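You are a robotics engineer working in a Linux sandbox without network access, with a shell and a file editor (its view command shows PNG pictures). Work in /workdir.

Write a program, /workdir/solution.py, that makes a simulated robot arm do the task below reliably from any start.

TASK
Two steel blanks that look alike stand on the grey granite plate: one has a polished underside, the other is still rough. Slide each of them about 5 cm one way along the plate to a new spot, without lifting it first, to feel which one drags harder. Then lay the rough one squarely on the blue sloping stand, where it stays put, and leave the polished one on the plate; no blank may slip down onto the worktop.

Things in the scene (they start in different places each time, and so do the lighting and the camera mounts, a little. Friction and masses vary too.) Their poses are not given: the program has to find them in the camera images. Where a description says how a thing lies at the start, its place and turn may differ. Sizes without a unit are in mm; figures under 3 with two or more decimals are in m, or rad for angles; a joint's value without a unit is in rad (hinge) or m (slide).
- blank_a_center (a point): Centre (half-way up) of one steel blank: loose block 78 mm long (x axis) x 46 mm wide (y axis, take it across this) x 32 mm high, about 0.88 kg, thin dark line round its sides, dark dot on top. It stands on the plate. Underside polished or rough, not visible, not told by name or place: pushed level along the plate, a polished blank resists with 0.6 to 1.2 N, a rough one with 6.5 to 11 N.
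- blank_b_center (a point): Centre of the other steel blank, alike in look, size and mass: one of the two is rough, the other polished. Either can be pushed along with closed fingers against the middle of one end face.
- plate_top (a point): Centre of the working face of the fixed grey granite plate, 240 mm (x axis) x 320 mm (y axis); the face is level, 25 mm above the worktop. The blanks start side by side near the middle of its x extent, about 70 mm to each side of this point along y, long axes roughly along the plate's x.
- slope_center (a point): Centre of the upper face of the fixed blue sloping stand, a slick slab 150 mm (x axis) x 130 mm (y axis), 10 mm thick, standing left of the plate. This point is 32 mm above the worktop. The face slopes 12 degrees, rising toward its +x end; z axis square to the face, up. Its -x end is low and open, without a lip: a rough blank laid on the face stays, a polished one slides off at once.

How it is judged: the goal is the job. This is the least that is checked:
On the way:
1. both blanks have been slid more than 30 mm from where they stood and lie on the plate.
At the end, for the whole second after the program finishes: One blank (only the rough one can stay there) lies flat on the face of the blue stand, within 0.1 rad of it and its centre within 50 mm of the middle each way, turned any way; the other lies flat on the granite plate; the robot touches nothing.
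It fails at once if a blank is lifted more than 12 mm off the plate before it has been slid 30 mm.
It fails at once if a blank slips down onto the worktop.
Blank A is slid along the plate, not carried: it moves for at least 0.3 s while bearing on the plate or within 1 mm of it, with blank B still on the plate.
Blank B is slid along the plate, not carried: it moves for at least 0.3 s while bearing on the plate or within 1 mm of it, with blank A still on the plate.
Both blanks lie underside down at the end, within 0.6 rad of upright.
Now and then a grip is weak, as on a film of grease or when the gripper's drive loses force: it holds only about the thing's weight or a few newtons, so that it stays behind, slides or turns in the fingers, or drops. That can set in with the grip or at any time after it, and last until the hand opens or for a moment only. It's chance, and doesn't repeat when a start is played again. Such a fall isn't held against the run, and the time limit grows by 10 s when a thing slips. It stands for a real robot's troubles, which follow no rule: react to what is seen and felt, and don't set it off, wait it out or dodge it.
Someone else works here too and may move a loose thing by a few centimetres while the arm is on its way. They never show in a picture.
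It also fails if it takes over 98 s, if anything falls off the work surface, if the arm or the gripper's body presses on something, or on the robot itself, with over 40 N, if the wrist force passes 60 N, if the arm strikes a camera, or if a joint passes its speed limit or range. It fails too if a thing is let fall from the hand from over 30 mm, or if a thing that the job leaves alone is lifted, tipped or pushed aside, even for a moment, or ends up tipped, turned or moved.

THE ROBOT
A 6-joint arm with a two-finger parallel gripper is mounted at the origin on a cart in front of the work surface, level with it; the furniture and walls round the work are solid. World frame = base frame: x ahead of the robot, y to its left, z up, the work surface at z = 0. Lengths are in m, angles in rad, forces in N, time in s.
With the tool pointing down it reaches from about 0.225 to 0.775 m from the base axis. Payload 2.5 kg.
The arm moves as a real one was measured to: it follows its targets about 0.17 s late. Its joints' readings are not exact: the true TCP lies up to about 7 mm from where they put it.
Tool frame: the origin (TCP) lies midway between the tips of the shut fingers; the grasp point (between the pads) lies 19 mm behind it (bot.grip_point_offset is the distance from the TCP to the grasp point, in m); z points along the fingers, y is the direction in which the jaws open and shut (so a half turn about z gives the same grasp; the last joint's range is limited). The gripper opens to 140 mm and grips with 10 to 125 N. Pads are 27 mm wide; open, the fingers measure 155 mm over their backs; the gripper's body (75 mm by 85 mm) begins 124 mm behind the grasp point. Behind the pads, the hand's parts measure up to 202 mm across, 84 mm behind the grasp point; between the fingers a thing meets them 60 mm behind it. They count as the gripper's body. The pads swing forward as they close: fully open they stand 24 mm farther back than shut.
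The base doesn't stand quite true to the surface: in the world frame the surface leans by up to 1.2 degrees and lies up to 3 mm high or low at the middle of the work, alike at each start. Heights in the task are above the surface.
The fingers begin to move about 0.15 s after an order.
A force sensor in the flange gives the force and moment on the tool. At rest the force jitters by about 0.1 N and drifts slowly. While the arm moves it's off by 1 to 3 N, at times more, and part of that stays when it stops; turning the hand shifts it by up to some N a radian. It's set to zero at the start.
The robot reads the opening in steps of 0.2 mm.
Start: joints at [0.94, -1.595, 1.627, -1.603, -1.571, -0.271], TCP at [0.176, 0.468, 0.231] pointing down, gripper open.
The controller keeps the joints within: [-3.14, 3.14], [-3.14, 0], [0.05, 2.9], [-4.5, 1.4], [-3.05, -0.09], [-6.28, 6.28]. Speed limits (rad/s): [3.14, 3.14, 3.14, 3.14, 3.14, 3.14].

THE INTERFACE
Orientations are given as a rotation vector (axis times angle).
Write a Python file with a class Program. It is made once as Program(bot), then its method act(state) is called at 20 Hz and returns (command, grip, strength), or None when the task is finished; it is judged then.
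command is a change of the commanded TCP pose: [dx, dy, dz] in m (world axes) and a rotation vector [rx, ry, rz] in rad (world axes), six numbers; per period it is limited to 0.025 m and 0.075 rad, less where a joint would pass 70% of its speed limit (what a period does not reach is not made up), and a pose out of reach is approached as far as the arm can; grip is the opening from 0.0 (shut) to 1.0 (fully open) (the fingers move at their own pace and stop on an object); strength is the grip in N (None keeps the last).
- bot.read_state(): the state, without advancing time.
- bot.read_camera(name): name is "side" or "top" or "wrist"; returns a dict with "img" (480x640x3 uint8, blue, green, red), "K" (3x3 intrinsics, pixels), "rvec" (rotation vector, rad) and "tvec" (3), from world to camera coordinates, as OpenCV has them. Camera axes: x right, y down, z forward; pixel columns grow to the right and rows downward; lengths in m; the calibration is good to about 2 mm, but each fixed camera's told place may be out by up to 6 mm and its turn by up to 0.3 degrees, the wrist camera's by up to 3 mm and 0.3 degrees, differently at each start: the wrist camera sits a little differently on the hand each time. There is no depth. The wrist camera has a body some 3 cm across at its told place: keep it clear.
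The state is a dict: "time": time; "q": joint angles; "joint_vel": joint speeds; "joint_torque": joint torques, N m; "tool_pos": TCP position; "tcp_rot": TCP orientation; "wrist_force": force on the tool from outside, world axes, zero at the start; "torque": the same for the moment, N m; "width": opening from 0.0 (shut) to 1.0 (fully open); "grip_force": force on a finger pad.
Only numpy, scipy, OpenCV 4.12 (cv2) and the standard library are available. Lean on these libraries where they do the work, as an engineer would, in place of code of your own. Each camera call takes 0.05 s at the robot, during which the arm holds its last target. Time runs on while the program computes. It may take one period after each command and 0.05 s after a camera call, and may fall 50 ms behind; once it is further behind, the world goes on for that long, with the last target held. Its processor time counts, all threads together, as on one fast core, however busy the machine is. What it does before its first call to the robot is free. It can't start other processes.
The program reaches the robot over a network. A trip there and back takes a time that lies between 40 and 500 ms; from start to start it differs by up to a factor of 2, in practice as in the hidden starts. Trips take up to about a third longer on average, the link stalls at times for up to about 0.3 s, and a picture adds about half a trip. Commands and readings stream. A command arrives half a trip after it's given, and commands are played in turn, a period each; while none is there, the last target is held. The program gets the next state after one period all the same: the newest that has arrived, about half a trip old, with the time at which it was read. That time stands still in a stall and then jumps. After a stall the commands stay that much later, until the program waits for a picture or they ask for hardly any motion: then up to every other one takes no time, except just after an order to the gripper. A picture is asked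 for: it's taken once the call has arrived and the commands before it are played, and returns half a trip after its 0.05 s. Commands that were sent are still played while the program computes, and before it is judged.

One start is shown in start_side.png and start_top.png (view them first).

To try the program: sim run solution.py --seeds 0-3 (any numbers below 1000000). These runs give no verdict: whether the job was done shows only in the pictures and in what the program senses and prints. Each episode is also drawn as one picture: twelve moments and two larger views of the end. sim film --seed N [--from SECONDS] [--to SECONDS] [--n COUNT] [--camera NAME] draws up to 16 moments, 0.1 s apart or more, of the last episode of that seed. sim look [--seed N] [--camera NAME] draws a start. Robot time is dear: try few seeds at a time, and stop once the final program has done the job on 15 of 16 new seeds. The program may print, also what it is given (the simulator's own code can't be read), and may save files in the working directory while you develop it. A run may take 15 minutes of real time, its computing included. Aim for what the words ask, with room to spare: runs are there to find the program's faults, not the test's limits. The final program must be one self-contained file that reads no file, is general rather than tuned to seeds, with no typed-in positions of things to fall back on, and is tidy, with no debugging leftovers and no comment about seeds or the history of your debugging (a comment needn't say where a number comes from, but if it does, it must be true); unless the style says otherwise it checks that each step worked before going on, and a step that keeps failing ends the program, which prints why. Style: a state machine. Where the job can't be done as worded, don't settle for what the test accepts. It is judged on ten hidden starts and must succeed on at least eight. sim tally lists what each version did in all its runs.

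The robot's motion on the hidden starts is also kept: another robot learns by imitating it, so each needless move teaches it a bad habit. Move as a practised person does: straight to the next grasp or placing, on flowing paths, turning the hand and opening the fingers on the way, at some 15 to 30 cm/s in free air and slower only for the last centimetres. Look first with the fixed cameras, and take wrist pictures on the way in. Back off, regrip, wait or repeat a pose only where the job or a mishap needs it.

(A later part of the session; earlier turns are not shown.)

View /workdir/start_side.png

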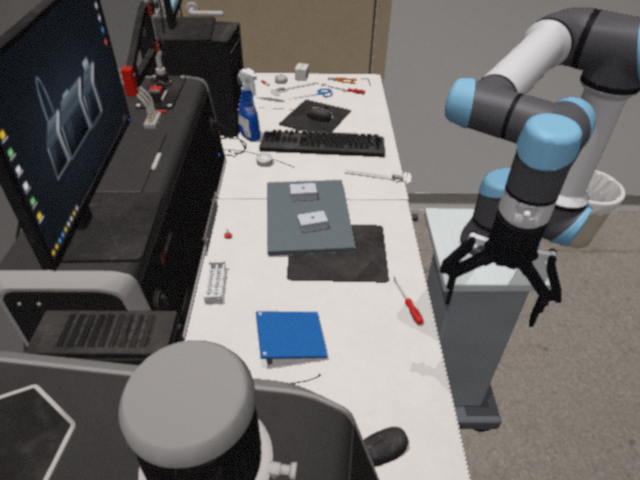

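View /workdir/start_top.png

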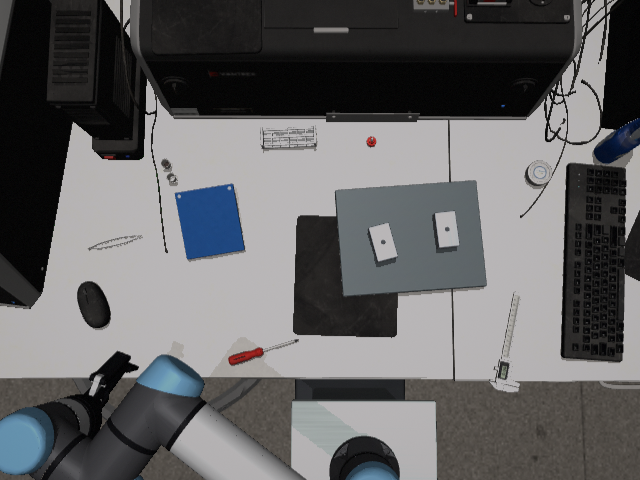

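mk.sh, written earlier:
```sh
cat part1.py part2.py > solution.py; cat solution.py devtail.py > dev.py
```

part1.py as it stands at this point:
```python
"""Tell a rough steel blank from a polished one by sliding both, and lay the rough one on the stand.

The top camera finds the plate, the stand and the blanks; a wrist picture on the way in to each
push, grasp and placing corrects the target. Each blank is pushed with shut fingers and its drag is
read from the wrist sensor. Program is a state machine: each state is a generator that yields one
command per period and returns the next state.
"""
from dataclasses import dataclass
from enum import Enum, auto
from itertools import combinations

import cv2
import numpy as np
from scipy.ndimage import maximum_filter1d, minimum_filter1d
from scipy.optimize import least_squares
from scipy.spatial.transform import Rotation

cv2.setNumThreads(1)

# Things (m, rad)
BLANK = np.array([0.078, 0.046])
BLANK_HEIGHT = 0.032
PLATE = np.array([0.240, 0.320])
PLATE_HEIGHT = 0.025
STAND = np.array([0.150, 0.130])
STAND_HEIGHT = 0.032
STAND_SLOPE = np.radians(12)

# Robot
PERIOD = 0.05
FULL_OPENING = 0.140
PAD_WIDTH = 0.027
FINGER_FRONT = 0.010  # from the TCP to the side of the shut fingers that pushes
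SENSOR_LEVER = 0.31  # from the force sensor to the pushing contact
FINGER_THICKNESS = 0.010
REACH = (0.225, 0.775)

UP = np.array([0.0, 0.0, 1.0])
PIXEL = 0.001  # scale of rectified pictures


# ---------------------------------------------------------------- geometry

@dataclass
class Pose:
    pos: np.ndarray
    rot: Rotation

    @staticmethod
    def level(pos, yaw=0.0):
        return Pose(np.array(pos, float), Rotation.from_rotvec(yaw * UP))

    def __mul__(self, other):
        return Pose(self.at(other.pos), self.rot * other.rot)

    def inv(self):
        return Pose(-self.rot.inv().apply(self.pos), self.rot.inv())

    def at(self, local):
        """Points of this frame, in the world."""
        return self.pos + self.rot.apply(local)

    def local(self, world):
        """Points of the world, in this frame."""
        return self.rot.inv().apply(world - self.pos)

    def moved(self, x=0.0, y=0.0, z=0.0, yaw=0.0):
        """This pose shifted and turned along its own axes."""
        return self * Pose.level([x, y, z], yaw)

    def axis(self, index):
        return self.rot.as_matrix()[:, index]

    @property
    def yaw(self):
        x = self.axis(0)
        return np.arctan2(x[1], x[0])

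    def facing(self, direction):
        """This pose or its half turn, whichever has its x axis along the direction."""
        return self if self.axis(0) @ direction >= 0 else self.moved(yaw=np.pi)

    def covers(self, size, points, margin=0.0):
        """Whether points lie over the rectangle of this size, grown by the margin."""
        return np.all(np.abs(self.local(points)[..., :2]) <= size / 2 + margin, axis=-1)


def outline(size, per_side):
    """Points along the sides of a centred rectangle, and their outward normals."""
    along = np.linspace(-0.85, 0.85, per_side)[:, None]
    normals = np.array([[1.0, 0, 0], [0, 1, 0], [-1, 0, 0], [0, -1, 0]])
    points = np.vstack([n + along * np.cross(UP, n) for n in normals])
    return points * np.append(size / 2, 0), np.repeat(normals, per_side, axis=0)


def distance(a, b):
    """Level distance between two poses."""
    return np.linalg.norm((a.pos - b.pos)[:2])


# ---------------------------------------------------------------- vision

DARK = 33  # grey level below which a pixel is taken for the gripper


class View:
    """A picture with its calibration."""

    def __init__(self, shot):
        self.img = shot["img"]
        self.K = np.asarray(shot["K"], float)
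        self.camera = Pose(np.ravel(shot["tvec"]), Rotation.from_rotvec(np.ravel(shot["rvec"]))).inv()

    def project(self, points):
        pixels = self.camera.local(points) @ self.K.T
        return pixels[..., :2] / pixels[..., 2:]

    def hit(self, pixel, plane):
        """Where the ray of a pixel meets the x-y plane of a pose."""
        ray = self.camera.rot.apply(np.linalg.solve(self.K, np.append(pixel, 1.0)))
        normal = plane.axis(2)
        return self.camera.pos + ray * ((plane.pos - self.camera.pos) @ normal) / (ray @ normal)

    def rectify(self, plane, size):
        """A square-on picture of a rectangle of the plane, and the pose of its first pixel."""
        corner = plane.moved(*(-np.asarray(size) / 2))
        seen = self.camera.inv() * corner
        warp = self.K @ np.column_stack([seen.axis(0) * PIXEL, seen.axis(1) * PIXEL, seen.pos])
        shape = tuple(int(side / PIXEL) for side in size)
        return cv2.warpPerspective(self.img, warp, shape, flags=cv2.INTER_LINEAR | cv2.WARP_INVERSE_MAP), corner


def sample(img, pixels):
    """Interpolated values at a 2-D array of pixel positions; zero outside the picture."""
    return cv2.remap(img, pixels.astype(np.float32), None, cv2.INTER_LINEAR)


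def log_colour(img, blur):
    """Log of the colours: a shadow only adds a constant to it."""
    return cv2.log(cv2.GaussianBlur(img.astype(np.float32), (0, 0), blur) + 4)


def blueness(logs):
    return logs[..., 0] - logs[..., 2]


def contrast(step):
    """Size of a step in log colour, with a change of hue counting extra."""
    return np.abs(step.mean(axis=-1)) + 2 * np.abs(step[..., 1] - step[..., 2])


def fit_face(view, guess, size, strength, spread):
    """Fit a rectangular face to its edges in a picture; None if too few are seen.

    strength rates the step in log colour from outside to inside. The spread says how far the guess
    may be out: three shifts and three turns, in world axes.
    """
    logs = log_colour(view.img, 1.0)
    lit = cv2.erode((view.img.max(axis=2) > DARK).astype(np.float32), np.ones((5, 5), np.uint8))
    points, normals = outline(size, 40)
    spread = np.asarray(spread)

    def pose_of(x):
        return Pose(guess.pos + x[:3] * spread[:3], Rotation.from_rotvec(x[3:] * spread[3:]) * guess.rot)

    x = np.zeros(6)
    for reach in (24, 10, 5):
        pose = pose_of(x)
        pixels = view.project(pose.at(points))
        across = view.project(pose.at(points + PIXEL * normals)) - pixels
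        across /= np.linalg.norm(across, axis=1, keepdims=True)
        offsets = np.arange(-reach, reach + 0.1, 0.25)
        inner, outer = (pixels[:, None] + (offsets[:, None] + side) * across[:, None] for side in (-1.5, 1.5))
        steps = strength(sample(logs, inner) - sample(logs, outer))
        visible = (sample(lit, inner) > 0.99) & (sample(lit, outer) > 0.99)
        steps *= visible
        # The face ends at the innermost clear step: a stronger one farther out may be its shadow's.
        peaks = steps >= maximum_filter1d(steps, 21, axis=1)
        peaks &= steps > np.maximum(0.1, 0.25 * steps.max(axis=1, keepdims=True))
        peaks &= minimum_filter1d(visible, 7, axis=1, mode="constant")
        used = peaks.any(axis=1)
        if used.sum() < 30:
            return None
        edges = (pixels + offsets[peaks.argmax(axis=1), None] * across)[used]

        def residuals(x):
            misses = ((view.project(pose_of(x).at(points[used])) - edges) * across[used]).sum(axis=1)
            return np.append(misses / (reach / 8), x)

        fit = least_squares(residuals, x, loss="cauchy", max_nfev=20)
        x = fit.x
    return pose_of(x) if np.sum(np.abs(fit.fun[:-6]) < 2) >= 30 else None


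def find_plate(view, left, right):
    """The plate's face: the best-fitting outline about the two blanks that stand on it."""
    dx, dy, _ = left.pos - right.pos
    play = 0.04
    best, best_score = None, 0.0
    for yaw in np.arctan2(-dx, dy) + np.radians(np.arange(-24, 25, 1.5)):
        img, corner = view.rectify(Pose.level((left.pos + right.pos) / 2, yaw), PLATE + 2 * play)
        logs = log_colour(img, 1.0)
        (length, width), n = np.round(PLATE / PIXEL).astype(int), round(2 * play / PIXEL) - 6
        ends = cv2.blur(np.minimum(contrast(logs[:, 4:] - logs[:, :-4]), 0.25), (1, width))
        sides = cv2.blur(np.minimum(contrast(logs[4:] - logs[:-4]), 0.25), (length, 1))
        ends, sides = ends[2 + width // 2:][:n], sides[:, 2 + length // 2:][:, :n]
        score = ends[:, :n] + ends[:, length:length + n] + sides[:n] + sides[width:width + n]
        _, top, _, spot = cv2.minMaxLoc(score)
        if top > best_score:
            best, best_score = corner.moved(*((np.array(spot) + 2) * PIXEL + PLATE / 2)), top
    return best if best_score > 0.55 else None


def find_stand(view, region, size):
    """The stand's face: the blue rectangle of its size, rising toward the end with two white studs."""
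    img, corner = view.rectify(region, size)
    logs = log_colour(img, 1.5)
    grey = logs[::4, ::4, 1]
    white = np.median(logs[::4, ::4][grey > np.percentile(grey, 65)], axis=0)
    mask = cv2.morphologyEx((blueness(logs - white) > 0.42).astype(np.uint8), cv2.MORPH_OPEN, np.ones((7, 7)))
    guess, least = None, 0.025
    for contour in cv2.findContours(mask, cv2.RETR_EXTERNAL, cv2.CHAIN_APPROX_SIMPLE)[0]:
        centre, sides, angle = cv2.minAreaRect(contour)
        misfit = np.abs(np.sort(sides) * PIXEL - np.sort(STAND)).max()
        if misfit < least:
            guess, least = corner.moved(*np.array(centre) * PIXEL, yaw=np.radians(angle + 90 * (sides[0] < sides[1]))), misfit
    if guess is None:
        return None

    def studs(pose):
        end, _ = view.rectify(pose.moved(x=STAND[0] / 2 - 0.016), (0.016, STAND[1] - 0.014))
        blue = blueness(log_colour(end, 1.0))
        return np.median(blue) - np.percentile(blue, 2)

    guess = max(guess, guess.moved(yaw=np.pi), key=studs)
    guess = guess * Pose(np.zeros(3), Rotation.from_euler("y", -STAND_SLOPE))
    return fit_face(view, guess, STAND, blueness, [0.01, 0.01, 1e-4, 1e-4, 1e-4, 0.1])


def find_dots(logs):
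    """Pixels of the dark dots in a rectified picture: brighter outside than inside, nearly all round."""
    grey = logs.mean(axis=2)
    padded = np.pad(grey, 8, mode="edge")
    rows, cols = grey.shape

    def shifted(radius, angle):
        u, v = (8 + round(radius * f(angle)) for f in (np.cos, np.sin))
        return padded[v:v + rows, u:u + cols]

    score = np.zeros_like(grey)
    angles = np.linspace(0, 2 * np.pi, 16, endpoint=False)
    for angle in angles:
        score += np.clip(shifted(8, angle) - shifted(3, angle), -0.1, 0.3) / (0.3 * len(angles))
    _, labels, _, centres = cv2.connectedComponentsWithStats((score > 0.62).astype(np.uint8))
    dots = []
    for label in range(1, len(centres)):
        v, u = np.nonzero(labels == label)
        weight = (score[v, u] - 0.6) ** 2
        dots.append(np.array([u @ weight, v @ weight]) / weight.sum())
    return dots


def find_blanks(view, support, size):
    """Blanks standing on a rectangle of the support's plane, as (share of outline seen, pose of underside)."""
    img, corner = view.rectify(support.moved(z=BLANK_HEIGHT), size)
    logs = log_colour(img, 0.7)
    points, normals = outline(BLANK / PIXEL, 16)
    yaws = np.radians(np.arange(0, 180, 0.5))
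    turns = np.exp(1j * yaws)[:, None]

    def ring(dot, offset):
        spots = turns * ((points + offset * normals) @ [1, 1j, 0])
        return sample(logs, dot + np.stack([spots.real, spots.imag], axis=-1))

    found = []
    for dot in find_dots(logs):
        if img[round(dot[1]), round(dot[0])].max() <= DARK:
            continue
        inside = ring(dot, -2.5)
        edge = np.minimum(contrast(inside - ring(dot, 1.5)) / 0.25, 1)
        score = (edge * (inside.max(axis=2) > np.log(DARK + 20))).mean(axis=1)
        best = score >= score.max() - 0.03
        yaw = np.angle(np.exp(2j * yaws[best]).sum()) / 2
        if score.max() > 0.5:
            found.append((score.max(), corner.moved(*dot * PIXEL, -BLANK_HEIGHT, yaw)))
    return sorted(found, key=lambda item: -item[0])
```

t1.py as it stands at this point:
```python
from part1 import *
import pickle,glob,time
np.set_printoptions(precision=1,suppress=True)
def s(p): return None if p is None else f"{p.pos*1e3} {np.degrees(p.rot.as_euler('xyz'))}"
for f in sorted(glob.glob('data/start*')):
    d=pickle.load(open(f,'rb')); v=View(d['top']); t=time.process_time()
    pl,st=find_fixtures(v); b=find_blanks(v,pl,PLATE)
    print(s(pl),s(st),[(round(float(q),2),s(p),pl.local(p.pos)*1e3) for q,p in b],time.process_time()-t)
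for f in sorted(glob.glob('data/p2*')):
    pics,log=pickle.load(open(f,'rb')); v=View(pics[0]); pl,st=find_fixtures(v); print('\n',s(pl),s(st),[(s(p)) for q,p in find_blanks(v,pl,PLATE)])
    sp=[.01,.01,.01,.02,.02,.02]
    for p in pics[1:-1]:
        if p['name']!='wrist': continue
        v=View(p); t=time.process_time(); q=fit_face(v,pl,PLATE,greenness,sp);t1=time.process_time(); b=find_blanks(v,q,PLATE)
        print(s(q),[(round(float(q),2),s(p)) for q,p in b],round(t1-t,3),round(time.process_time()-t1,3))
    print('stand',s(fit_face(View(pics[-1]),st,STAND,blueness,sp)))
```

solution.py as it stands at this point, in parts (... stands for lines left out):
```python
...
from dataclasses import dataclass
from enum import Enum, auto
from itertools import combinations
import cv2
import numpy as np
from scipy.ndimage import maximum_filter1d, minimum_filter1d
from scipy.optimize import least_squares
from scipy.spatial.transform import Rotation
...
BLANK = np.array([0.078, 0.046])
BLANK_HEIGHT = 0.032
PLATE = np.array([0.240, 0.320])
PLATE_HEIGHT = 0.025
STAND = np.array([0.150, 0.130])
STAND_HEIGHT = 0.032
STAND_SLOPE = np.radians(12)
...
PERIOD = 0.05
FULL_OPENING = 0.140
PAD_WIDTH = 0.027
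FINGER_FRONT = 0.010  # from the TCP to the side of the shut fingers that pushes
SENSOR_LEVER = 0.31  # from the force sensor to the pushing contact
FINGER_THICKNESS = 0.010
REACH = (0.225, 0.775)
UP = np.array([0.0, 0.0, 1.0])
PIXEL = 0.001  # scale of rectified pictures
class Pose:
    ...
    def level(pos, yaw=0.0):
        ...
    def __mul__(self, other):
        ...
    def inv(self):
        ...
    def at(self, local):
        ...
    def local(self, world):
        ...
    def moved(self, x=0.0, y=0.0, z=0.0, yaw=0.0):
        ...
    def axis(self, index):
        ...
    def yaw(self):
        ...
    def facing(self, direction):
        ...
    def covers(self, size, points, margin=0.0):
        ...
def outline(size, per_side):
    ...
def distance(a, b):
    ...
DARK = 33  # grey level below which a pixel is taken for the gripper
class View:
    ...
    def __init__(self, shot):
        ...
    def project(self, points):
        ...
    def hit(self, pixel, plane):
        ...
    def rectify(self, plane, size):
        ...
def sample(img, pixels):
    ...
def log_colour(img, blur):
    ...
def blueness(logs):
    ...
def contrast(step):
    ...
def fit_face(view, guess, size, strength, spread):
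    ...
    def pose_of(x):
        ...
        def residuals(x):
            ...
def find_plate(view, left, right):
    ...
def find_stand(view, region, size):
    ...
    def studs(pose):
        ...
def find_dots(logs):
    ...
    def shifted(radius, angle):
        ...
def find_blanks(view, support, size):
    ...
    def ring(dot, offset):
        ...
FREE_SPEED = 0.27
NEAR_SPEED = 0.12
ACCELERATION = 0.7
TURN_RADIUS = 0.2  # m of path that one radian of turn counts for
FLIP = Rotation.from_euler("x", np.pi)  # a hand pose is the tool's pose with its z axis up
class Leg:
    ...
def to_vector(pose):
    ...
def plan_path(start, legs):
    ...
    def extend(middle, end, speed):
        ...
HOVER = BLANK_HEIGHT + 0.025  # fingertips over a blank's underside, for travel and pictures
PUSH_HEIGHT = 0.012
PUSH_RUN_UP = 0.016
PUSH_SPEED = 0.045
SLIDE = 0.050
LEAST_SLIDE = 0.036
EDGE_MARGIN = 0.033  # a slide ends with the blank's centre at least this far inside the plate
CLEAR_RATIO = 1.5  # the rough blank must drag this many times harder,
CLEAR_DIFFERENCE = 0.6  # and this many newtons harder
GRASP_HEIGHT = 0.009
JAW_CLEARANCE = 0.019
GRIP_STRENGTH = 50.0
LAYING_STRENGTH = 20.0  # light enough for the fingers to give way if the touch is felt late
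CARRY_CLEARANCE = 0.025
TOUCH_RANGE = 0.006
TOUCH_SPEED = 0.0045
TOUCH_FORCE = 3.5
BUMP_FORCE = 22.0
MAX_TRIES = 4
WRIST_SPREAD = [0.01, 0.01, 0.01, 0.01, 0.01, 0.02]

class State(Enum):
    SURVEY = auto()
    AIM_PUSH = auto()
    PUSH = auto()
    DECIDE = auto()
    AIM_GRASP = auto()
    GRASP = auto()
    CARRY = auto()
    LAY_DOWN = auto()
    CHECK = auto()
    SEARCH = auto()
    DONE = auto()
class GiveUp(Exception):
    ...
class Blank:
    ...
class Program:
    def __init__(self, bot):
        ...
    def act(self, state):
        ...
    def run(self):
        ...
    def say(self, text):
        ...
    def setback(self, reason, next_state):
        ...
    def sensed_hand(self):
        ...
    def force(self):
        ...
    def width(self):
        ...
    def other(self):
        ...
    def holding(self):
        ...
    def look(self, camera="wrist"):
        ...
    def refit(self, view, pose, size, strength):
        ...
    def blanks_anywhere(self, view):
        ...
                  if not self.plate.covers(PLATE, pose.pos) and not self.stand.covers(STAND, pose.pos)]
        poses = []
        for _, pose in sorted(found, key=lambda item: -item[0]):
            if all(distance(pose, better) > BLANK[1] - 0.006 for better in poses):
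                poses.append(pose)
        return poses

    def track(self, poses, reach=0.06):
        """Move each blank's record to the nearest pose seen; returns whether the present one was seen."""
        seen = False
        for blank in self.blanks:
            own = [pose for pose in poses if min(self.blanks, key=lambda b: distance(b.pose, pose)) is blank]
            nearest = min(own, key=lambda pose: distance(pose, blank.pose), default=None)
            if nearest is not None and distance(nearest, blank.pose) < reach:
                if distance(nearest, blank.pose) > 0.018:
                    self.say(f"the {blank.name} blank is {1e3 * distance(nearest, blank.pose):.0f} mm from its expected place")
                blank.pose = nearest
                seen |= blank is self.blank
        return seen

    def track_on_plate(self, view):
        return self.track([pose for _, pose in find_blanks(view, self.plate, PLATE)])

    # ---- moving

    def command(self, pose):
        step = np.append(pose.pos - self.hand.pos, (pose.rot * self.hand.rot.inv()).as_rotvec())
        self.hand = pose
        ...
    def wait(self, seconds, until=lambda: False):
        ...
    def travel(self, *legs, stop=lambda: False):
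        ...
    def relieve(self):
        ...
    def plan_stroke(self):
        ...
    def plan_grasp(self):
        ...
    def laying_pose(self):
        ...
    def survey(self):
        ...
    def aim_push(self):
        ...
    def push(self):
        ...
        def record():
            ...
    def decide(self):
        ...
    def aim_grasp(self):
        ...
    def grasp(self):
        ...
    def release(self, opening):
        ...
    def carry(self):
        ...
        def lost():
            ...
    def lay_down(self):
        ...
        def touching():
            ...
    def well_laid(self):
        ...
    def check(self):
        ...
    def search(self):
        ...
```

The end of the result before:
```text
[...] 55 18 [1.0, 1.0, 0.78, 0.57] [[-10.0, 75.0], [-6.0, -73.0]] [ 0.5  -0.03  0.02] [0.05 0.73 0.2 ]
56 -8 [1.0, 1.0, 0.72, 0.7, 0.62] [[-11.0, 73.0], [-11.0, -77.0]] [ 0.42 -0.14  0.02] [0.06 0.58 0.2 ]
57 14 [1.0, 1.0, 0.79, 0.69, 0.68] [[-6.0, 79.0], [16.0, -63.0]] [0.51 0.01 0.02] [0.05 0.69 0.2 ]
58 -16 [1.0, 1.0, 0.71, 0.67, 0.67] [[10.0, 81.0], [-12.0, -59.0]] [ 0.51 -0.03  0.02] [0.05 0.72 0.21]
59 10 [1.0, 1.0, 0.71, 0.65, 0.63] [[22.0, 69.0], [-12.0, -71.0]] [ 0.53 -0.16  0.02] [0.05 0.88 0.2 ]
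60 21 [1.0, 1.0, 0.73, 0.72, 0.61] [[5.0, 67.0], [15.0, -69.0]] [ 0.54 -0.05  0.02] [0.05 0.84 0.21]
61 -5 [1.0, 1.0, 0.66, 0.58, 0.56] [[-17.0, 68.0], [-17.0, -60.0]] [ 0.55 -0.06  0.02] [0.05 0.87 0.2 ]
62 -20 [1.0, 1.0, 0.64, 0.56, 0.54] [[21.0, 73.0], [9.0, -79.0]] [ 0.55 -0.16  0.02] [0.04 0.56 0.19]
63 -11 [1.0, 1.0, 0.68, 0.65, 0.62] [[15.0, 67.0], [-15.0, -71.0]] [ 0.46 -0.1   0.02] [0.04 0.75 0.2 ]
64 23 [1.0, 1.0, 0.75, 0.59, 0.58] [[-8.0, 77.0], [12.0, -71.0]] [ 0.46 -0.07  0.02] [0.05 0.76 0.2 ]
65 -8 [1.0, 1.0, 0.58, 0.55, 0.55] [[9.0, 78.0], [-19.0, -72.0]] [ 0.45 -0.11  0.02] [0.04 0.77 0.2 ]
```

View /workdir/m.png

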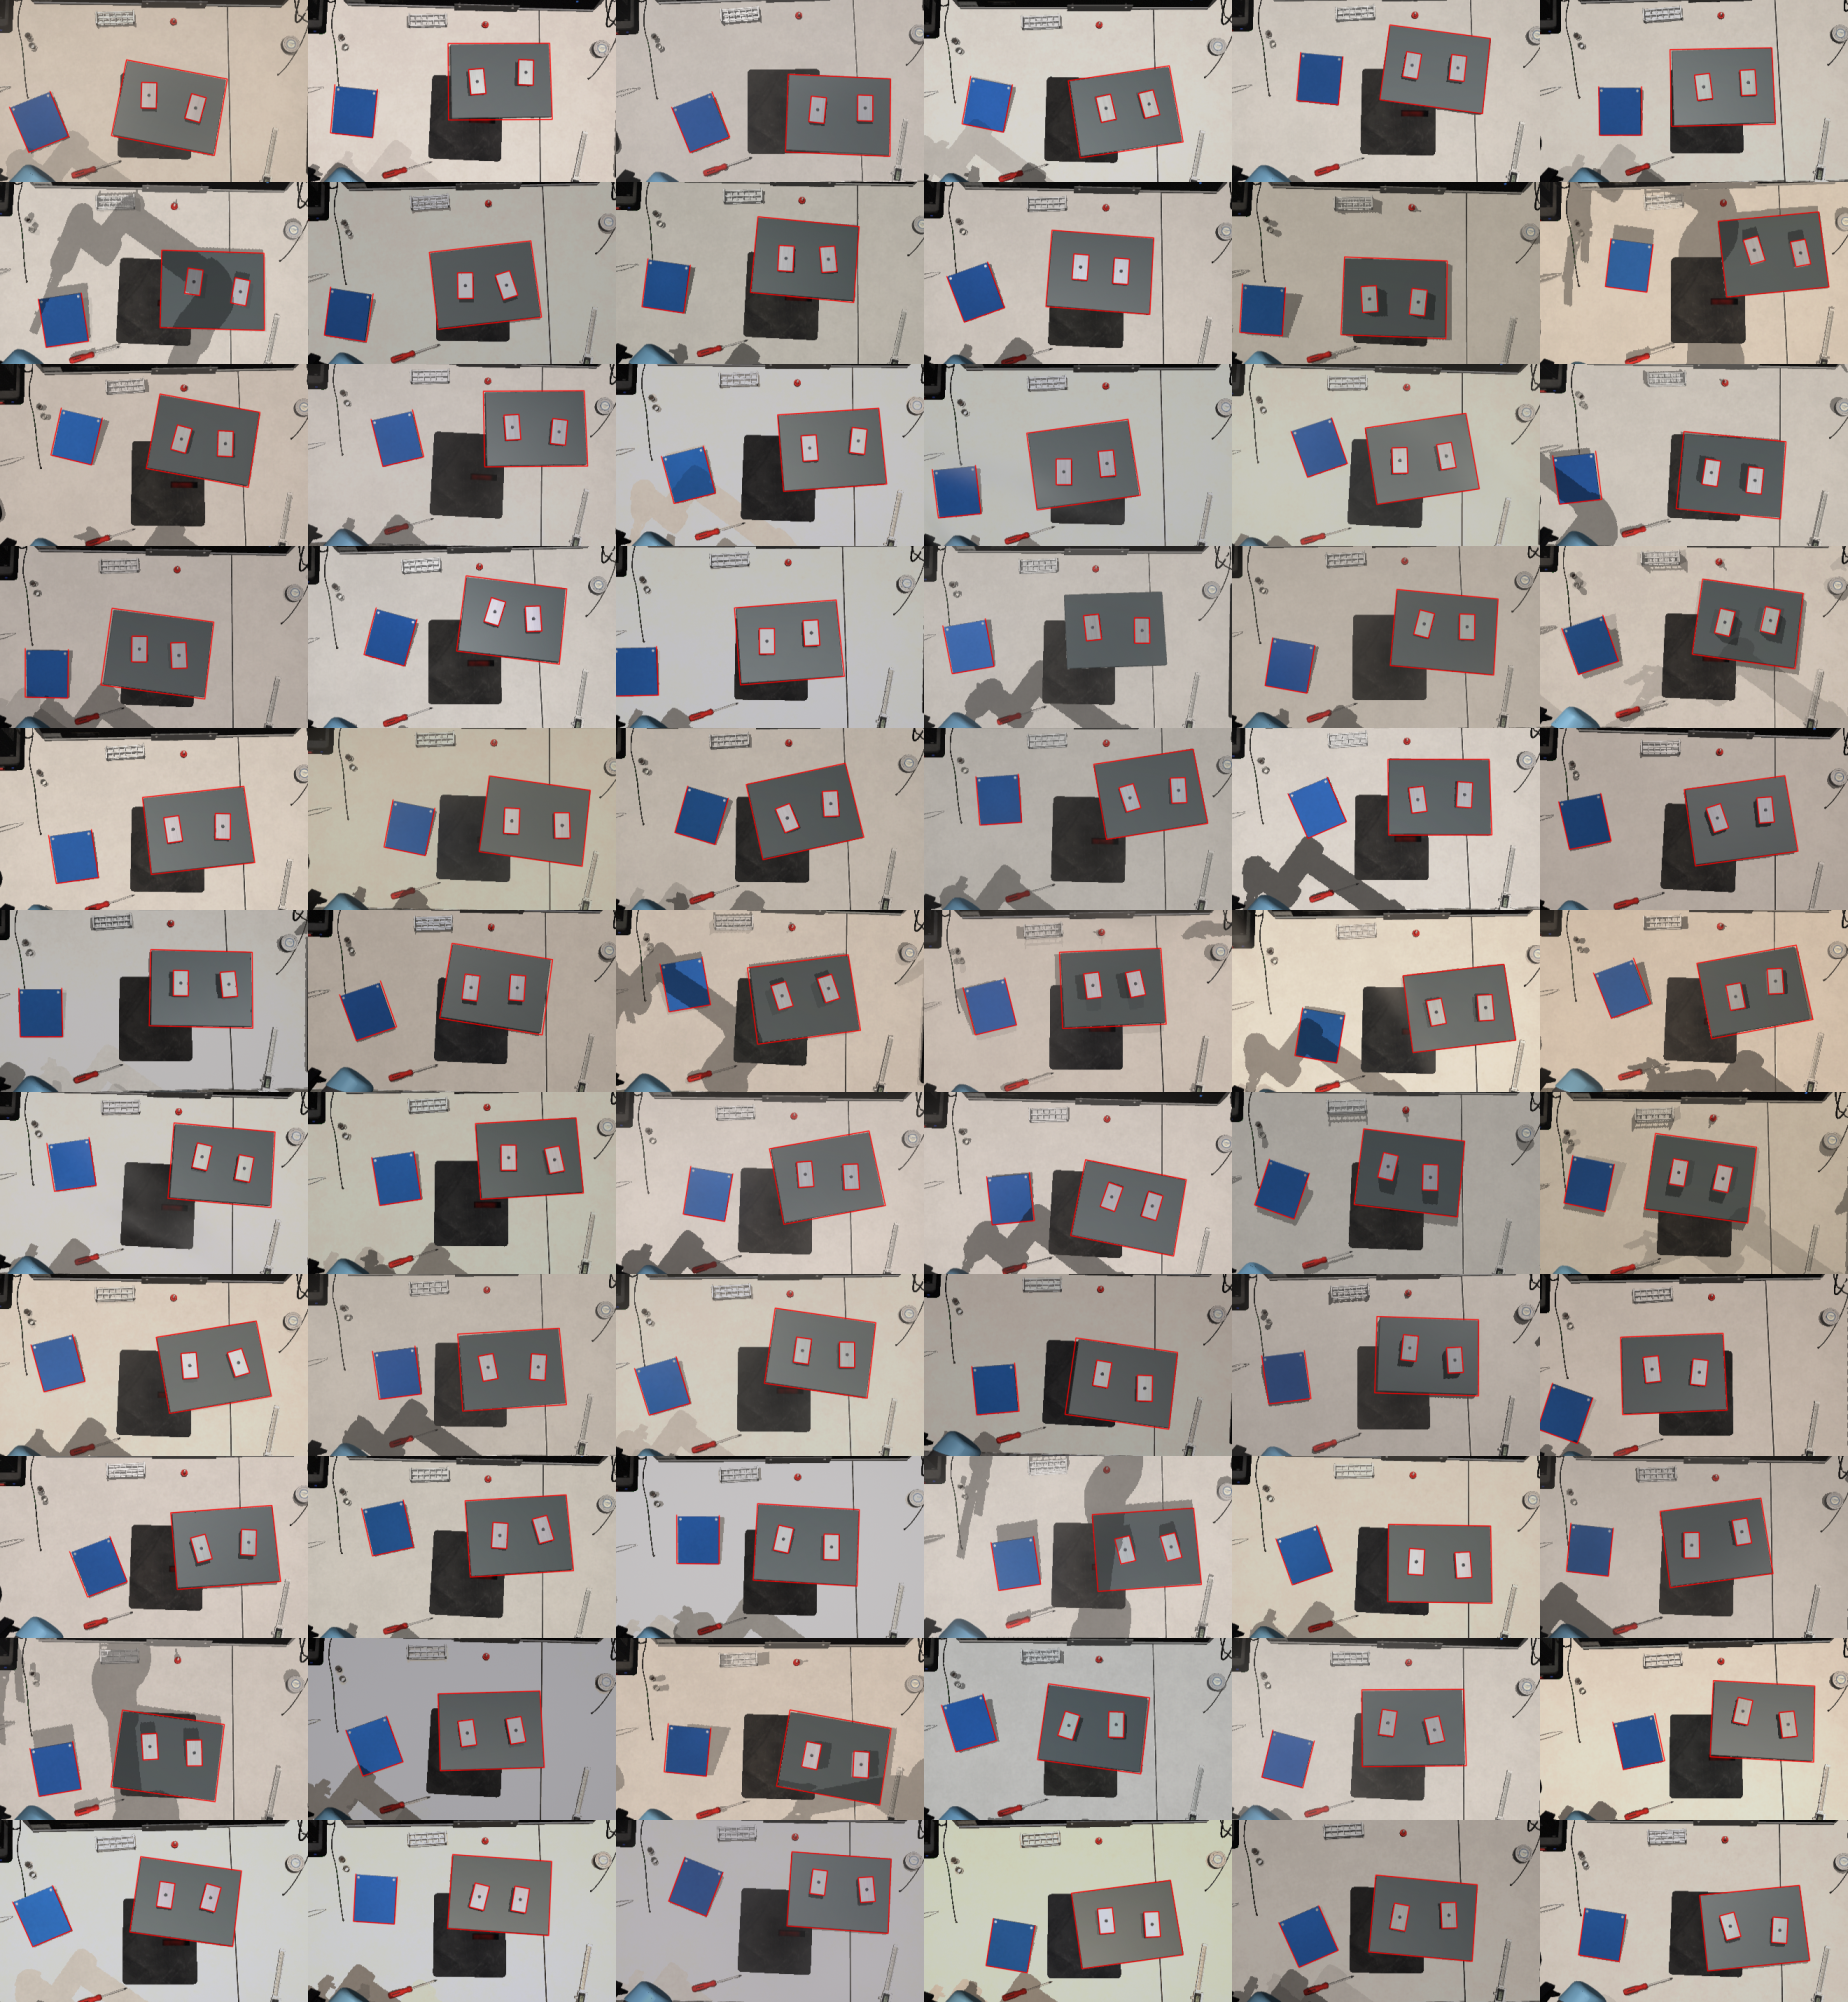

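```bash
cd /workdir; python3 - <<'E'
s=open('part1.py').read()
a=s.index("    _, labels, _, centres = cv2.conn"); b=s.index("def find_blanks")
s=s[:a]+'''    _, labels, boxes, _ = cv2.connectedComponentsWithStats((score > 0.62).astype(np.uint8))
    dots = []
    for label, (u0, v0, width, height, _) in enumerate(boxes[1:], 1):
        v, u = np.nonzero(labels[v0:v0 + height, u0:u0 + width] == label) + np.array([[v0], [u0]])
        weight = (score[v, u] - 0.6) ** 2
        dot = np.array([u @ weight, v @ weight]) / weight.sum()
        spokes = sample(grey, dot + np.arange(10, 20, 3)[:, None, None] * np.column_stack([np.cos(angles), np.sin(angles)]))
        if np.median(np.ptp(spokes, axis=0)) < 0.12:  # a plain face surrounds it
            dots.append(dot)
    return dots


'''+s[b:]
s=s.replace("best_score > 0.55","best_score > 0.4").replace("np.arange(-24, 25, 1.5)","np.arange(-21, 22, 1.5)")
open('part1.py','w').write(s)
E
sh mk.sh; python3 t4.py | awk '{print}' | cut -c1-130 | sed -n '1,66p' | awk 'NR%3==1 || /None/ || !/\[1.0, 1.0/'
cat > t5.py <<'E'
from solution import *
import pickle,glob
d=pickle.load(open(sorted(glob.glob('data/start*'))[1],'rb')); o=[]
for n in ('side','top'):
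    v=View(d[n]); im=cv2.resize(np.clip((v.img/255.)**.5*255,0,255).astype(np.uint8),None,fx=2,fy=2,interpolation=2)
    for z,c in zip((0,.1,.2,.26,.3),((0,0,255),(0,255,0),(255,0,0),(0,255,255),(255,0,255))):
        for q in v.project(np.array([[.78,y,z] for y in np.arange(-.4,.6,.05)])): cv2.circle(im,(int(q[0]*2),int(q[1]*2)),2,c,-1)
    o.append(im[:800,:900])
cv2.imwrite('m.png',np.hstack(o))
E
python3 t5.py
```

View /workdir/m.png

```text
0 20 [1.0, 1.0, 0.54, 0.51] [[20.0, 71.0], [8.0, -75.0]] [0.46 0.01 0.02] [0.06 0.26 0.18]
3 -13 [1.0, 1.0, 0.61, 0.6, 0.56] [[15.0, 61.0], [9.0, -69.0]] [ 0.44 -0.09  0.02] [0.06 0.23 0.18]
6 6 [1.0, 0.99, 0.58, 0.53, 0.53] [[20.0, 63.0], [-6.0, -79.0]] [ 0.45 -0.12  0.02] [0.05 0.21 0.18]
9 18 [1.0, 1.0, 0.57, 0.57, 0.52] [[6.0, 64.0], [2.0, -60.0]] [ 0.51 -0.01  0.02] [0.04 0.24 0.17]
11 -10 [1.0, 0.98, 0.58, 0.53, 0.53] [[12.0, 64.0], [-10.0, -76.0]] [ 0.56 -0.19  0.02] [0.05 0.23 0.18]
12 -16 [1.0, 1.0, 0.62, 0.57, 0.54] [[-15.0, 71.0], [-5.0, -63.0]] [ 0.55 -0.1   0.02] [0.05 0.25 0.18]
15 4 [1.0, 1.0, 0.53] [[-18.0, 63.0], [-12.0, -69.0]] [0.48 0.04 0.02] [0.05 0.24 0.19]
18 -3 [1.0, 1.0, 0.54, 0.51] [[2.0, 58.0], [-2.0, -62.0]] [0.46 0.05 0.02] [0.05 0.19 0.18]
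21 8 [1.0, 1.0, 0.6] [[8.0, 68.0], [-8.0, -82.0]] [ 0.53 -0.06  0.02] [0.05 0.22 0.18]
24 6 [1.0, 1.0, 0.57, 0.51, 0.51] [[7.0, 80.0], [-1.0, -70.0]] [ 0.47 -0.08  0.02] [0.05 0.24 0.18]
27 2 [1.0, 1.0] [[-8.0, 72.0], [-8.0, -80.0]] [ 0.58 -0.17  0.02] [0.05 0.2  0.17]
30 -2 [1.0, 1.0, 0.54, 0.51, 0.5] [[10.0, 67.0], [10.0, -79.0]] [ 0.55 -0.09  0.02] [0.05 0.23 0.18]
33 12 [1.0, 1.0, 0.58, 0.58] [[5.0, 63.0], [5.0, -67.0]] [ 0.55 -0.05  0.02] [0.05 0.2  0.18]
36 6 [1.0, 1.0, 0.53, 0.51] [[13.0, 69.0], [-11.0, -63.0]] [ 0.56 -0.16  0.02] [0.05 0.24 0.17]
39 4 [1.0, 1.0, 0.6, 0.59] [[18.0, 62.0], [14.0, -64.0]] [ 0.43 -0.1   0.02] [0.05 0.22 0.17]
42 13 [1.0, 1.0, 0.52, 0.52, 0.51] [[12.0, 77.0], [-4.0, -71.0]] [ 0.5  -0.13  0.02] [0.04 0.21 0.17]
45 3 [1.0, 1.0, 0.54] [[15.0, 66.0], [-9.0, -66.0]] [ 0.45 -0.08  0.02] [0.05 0.18 0.17]
48 19 [1.0, 1.0, 0.58, 0.55] [[-3.0, 80.0], [5.0, -66.0]] [ 0.51 -0.17  0.02] [0.05 0.26 0.17]
51 7 [1.0, 1.0, 0.53] [[-1.0, 71.0], [-1.0, -69.0]] [ 0.5  -0.16  0.02] [0.04 0.19 0.17]
54 8 [1.0, 1.0, 0.7, 0.68, 0.54] [[16.0, 60.0], [16.0, -74.0]] [0.43 0.01 0.02] [0.05 0.21 0.17]
57 14 [1.0, 1.0, 0.79, 0.57, 0.54] [[-6.0, 79.0], [16.0, -63.0]] [0.51 0.01 0.02] [0.05 0.21 0.18]
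60 21 [1.0, 1.0, 0.57, 0.54, 0.54] [[5.0, 67.0], [15.0, -69.0]] [ 0.54 -0.05  0.02] [0.05 0.24 0.18]
63 -11 [1.0, 1.0, 0.62, 0.6, 0.56] [[15.0, 67.0], [-15.0, -71.0]] [ 0.46 -0.1   0.02] [0.05 0.24 0.18]
```

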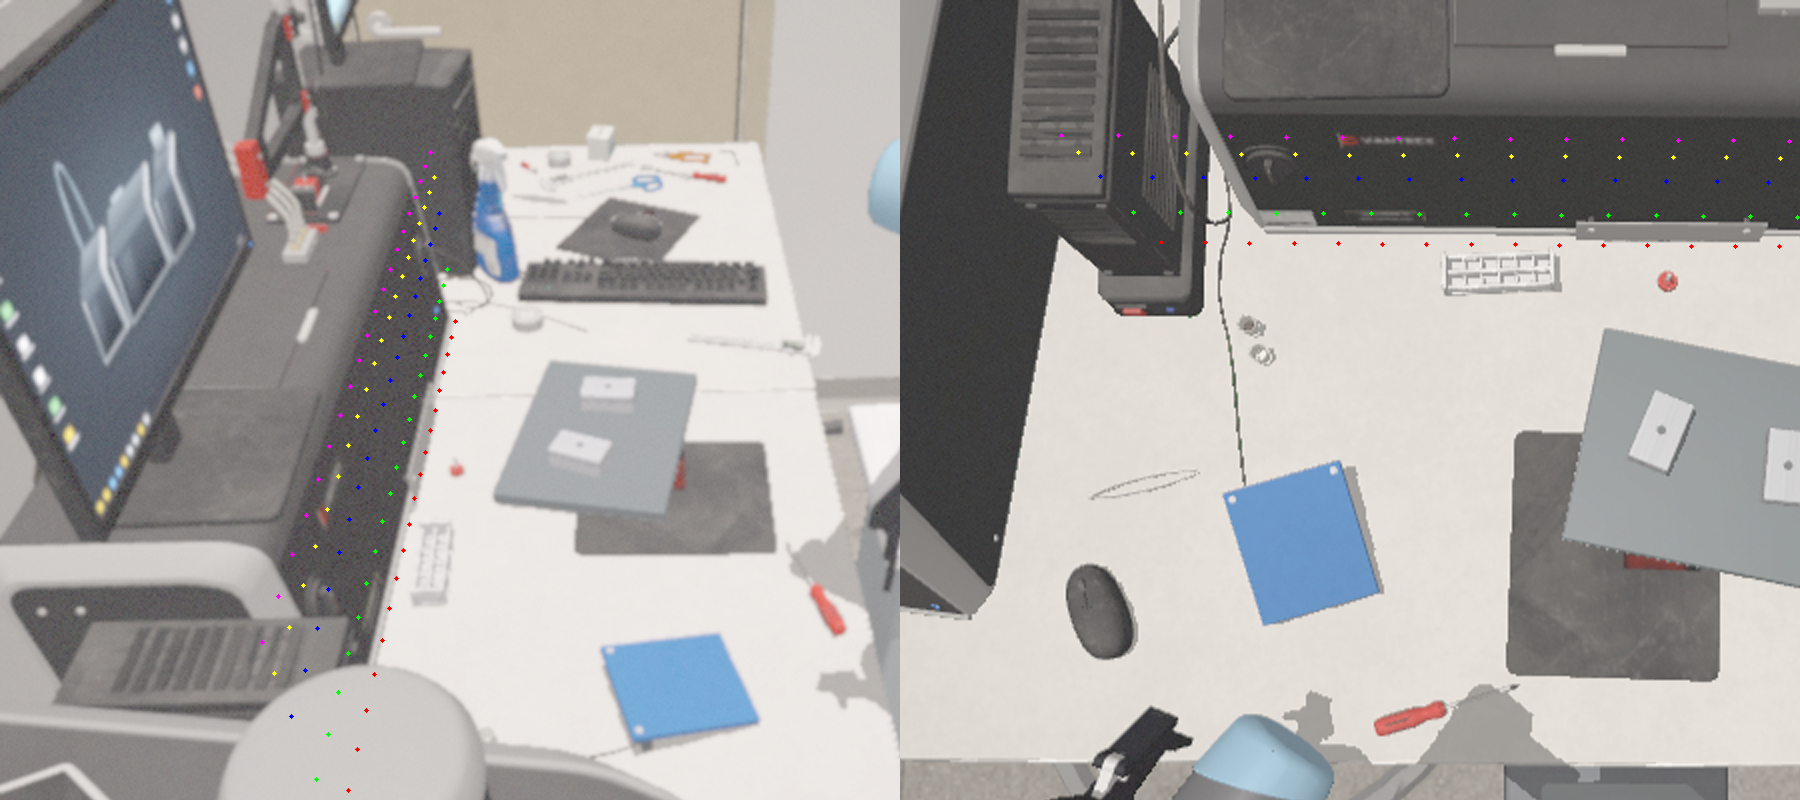

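```bash
cd /workdir; cat > t6.py <<'E'
from solution import *
import pickle,sys
np.set_printoptions(precision=1,suppress=True)
def s(p): return None if p is None else f"{p.pos*1e3} {np.degrees(p.rot.as_euler('xyz'))}"
P=lambda x:Pose(x[0],Rotation.from_rotvec(x[1]))
for f in sys.argv[1:]:
    pics,log=pickle.load(open(f,'rb')); print(f)
    for p in pics[1:]:
        v=View(p)
        if v.camera.pos[1]<.17:
            q=fit_face(v,P(pics[1]['plate']),PLATE,contrast,WRIST_SPREAD); print(' ',round(p['t'],1),s(q),[round(float(a),2) for a,_ in find_blanks(v,q,PLATE)] if q else '')
        else:
            q=fit_face(v,P(pics[1]['stand']),STAND,blueness,WRIST_SPREAD); print(' ',round(p['t'],1),'stand',s(q),[round(float(a),2) for a,_ in find_blanks(v,q,STAND)] if q else '')
E
python3 t6.py data/run_218219*.pkl data/run_218277087.pkl data/run_218282750.pkl
```

```text
data/run_218219170.pkl
  3.6 [ 529.1 -136.    29.8] [-0.9 -0.1  2. ] [1.0, 1.0]
  5.9 [ 528.5 -135.8   29.6] [-0.8 -0.   2.1] [1.0, 1.0]
  7.5 [ 528.1 -135.9   29. ] [-0.9  0.1  2.1] [1.0, 1.0]
  9.8 [ 528.1 -135.7   29. ] [-0.9  0.1  2.1] [1.0, 1.0]
  11.5 [ 528.7 -135.2   29.3] [-1.2 -0.1  2. ] [1.0, 1.0]
  13.0 [ 529.2 -136.7   30.3] [-0.2 -0.2  2.1] [1.0, 0.96]
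  15.4 stand [522.1 334.1  30.8] [ -0.9 -12.1  -9.7] []
  17.7 stand [522.  333.9  30.2] [ -0.4 -12.   -9.6] [1.0, 0.54]
data/run_218219203.pkl
  3.9 [ 552.8 -116.6   27.4] [-1.6 -0.2 -9.4] [1.0, 1.0]
  6.4 [ 551.8 -117.6   28.7] [-0.3 -0.4 -9.2] [1.0, 1.0]
  8.2 [ 551.7 -118.1   26.9] [-0.8 -0.  -9.5] [1.0, 1.0]
  10.7 [ 551.9 -117.    26.9] [-1.1 -0.1 -9.3] [1.0, 1.0, 0.52, 0.52]
  12.6 [ 552.3 -116.7   27.8] [-0.8 -0.2 -9.3] [0.98, 0.96]
  14.2 [ 550.9 -115.7   27.2] [-1.4 -0.8 -9. ] [1.0, 1.0, 0.51]
  16.8 stand [544.  316.4  27.7] [ -0.3 -11.7  21.6] []
  19.5 stand [543.9 315.7  28.2] [ -0.3 -12.1  21.5] [1.0]
data/run_218219266.pkl
  3.5 [531.7 -38.6  27.5] [-1.2 -0.  10.6] [1.0, 1.0]
  5.8 [531.3 -39.1  27.7] [-0.8 -0.1 10.5] [1.0, 1.0]
  7.7 [530.7 -39.5  26.6] [-0.9  0.1 10.5] [1.0, 1.0]
  10.0 [530.8 -39.1  26.7] [-1.   0.3 10.5] [1.0, 1.0]
  11.8 [531.5 -39.   27.6] [-0.8 -0.1 10.5] [1.0, 1.0]
  13.4 [531.7 -39.8  28.2] [-0.2 -0.1 10.6] [1.0, 0.95]
  15.5 stand [520.6 296.2  30.5] [ -1.  -11.4 -16.3] []
  18.2 stand [520.6 296.   29.8] [ -0.4 -12.  -16.4] [1.0, 0.5]
data/run_218277087.pkl
  3.6 [462.2 -75.5  29.2] [-0.7 -0.1 -6. ] [1.0, 1.0]
  6.0 [461.8 -75.2  28.1] [-0.9  0.2 -5.9] [1.0, 1.0]
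  7.8 [459.9 -76.4  27.2] [-1.1 -0.1 -5.9] [1.0, 1.0]
  10.2 [460.1 -75.3  28.1] [-1.4 -0.2 -5.9] [1.0, 1.0]
  12.2 [461.5 -75.3  28.2] [-1.1 -0.3 -6. ] [1.0, 0.99]
  13.7 [462.  -75.2  28.6] [-1.  -0.1 -6. ] [1.0]
  16.0 stand [407.7 281.4  30.4] [ -1.8 -11.2  23.2] [0.57, 0.54, 0.54, 0.53, 0.51, 0.51]
  19.1 stand [407.9 281.   29.9] [ -0.5 -11.5  23.2] [1.0]
data/run_218282750.pkl
  3.7 [ 446.2 -113.9   30.6] [-0.7 -0.3  6.7] [1.0, 1.0]
  6.2 [ 446.9 -112.8   28.6] [-1.5 -0.2  6.6] [1.0, 1.0]
  8.0 [ 445.2 -114.7   28.2] [-0.6 -0.1  6.5] [1.0, 1.0]
  10.5 [ 445.5 -113.5   28. ] [-1.1 -0.2  6.5] [1.0, 0.72]
  11.9 [ 446.  -113.9   27.8] [-1.  -0.1  6.6] [1.0, 1.0]
  13.5 [ 445.7 -113.3   28. ] [-1.2 -0.   6.6] [1.0, 0.87]
  16.9 stand [416.8 370.   29.6] [ -0.9 -12.1  -8.1] []
  20.4 stand [416.6 369.4  30. ] [ -0.4 -12.3  -8.1] [1.0, 0.52]
```

```bash
cd /workdir; python3 - <<'E'
s=open('part2.py').read()
a=s.index("    def track(self"); b=s.index("    def track_on_plate")
s=s[:a]+'''    def track(self, poses, reach=0.06):
        """Give each blank the first of the poses that is near it; returns whether the present one got one."""
        owners = [min(self.blanks, key=lambda blank: distance(blank.pose, pose)) for pose in poses]
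        seen = False
        for blank in self.blanks:
            pose = next((pose for pose, owner in zip(poses, owners)
                         if owner is blank and distance(pose, blank.pose) < reach), None)
            if pose is not None:
                shift = distance(pose, blank.pose)
                if shift > 0.018:
                    self.say(f"the {blank.name} blank is {1e3 * shift:.0f} mm from its expected place")
                blank.pose = pose
                seen |= blank is self.blank
        return seen

'''+s[b:]
s=s.replace("TOUCH_RANGE = 0.006","TOUCH_RANGE = 0.007")
open('part2.py','w').write(s)
s=open('part1.py').read()
s=s.replace("score.max() > 0.5:","score.max() > 0.6:")
open('part1.py','w').write(s)
E
sh mk.sh; sim run dev.py --seeds 5,8,106,111,151,154 2>&1 | grep -v drawn
```

```text
seed 5: ran (22.08 s, 0.66 s of it while the program computed)
  peaks (forces smoothed over 0.04 s; joint_speed as a share of its limit): {'wrist_N': 18.48, 'joint_speed': 0.2}
  printed:
    data/run_218669592.pkl
      6.8 s  slid the left blank 51 mm, drag 0.7 N
     11.0 s  slid the right blank 50 mm, drag 3.3 N
     11.0 s  the right blank is the rough one
     19.0 s  touched +1.9 mm from the expected height
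     20.6 s  the blank lies -1, -1 mm from the middle of the stand
     20.6 s  done: the rough blank lies on the stand
seed 8: ran (21.49 s, 0.62 s of it while the program computed)
  peaks (forces smoothed over 0.04 s; joint_speed as a share of its limit): {'wrist_N': 33.47, 'joint_speed': 0.27}
  printed:
    data/run_218669685.pkl
      6.6 s  slid the left blank 46 mm, drag 0.9 N
     10.7 s  slid the right blank 45 mm, drag 4.4 N
     10.7 s  the right blank is the rough one
     18.4 s  touched +2.6 mm from the expected height
     20.1 s  the blank lies -1, +0 mm from the middle of the stand
     20.1 s  done: the rough blank lies on the stand
seed 106: ran (22.15 s, 0.49 s of it while the program computed)
  peaks (forces smoothed over 0.04 s; joint_speed as a share of its limit): {'wrist_N': 44.02, 'joint_speed': 0.24}
  printed:
    data/run_218669592.pkl
      6.7 s  slid the left blank 46 mm, drag 0.9 N
     10.8 s  slid the right blank 46 mm, drag 4.4 N
     10.8 s  the right blank is the rough one
     19.0 s  touched +0.4 mm from the expected height
     20.7 s  the blank lies -0, +0 mm from the middle of the stand
     20.7 s  done: the rough blank lies on the stand
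seed 111: ran (21.7 s, 0.68 s of it while the program computed)
  peaks (forces smoothed over 0.04 s; joint_speed as a share of its limit): {'wrist_N': 18.65, 'joint_speed': 0.23}
  printed:
    data/run_218669678.pkl
      7.0 s  slid the left blank 45 mm, drag 0.7 N
     11.4 s  slid the right blank 47 mm, drag 3.4 N
     11.4 s  the right blank is the rough one
     18.6 s  touched +6.1 mm from the expected height
     20.2 s  the blank lies -3, -1 mm from the middle of the stand
     20.2 s  done: the rough blank lies on the stand
seed 151: ran (28.07 s, 0.61 s of it while the program computed)
  peaks (forces smoothed over 0.04 s; joint_speed as a share of its limit): {'wrist_N': 26.43, 'joint_speed': 0.24}
  printed:
    data/run_218687254.pkl
      6.1 s  slid the left blank 45 mm, drag 1.1 N
     10.2 s  slid the right blank 45 mm, drag 3.6 N
     10.2 s  the right blank is the rough one
     13.5 s  the blank slipped from the hand; going to SEARCH
     20.4 s  the blank may have shifted in the fingers; feeling for the stand from higher up
     25.3 s  touched +1.4 mm from the expected height
     26.7 s  the blank lies -1, +2 mm from the middle of the stand
     26.7 s  done: the rough blank lies on the stand
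seed 154: ran (21.52 s, 0.52 s of it while the program computed)
  peaks (forces smoothed over 0.04 s; joint_speed as a share of its limit): {'wrist_N': 22.1, 'joint_speed': 0.22}
  printed:
    data/run_218687448.pkl
      6.1 s  slid the left blank 46 mm, drag 3.7 N
     10.5 s  slid the right blank 49 mm, drag 0.8 N
     10.5 s  the left blank is the rough one
     14.3 s  bumped into something
     14.4 s  way to the stand blocked; going to CARRY
     18.6 s  touched +2.8 mm from the expected height
     20.1 s  the blank lies -2, +0 mm from the middle of the stand
     20.1 s  done: the rough blank lies on the stand
6 run
```

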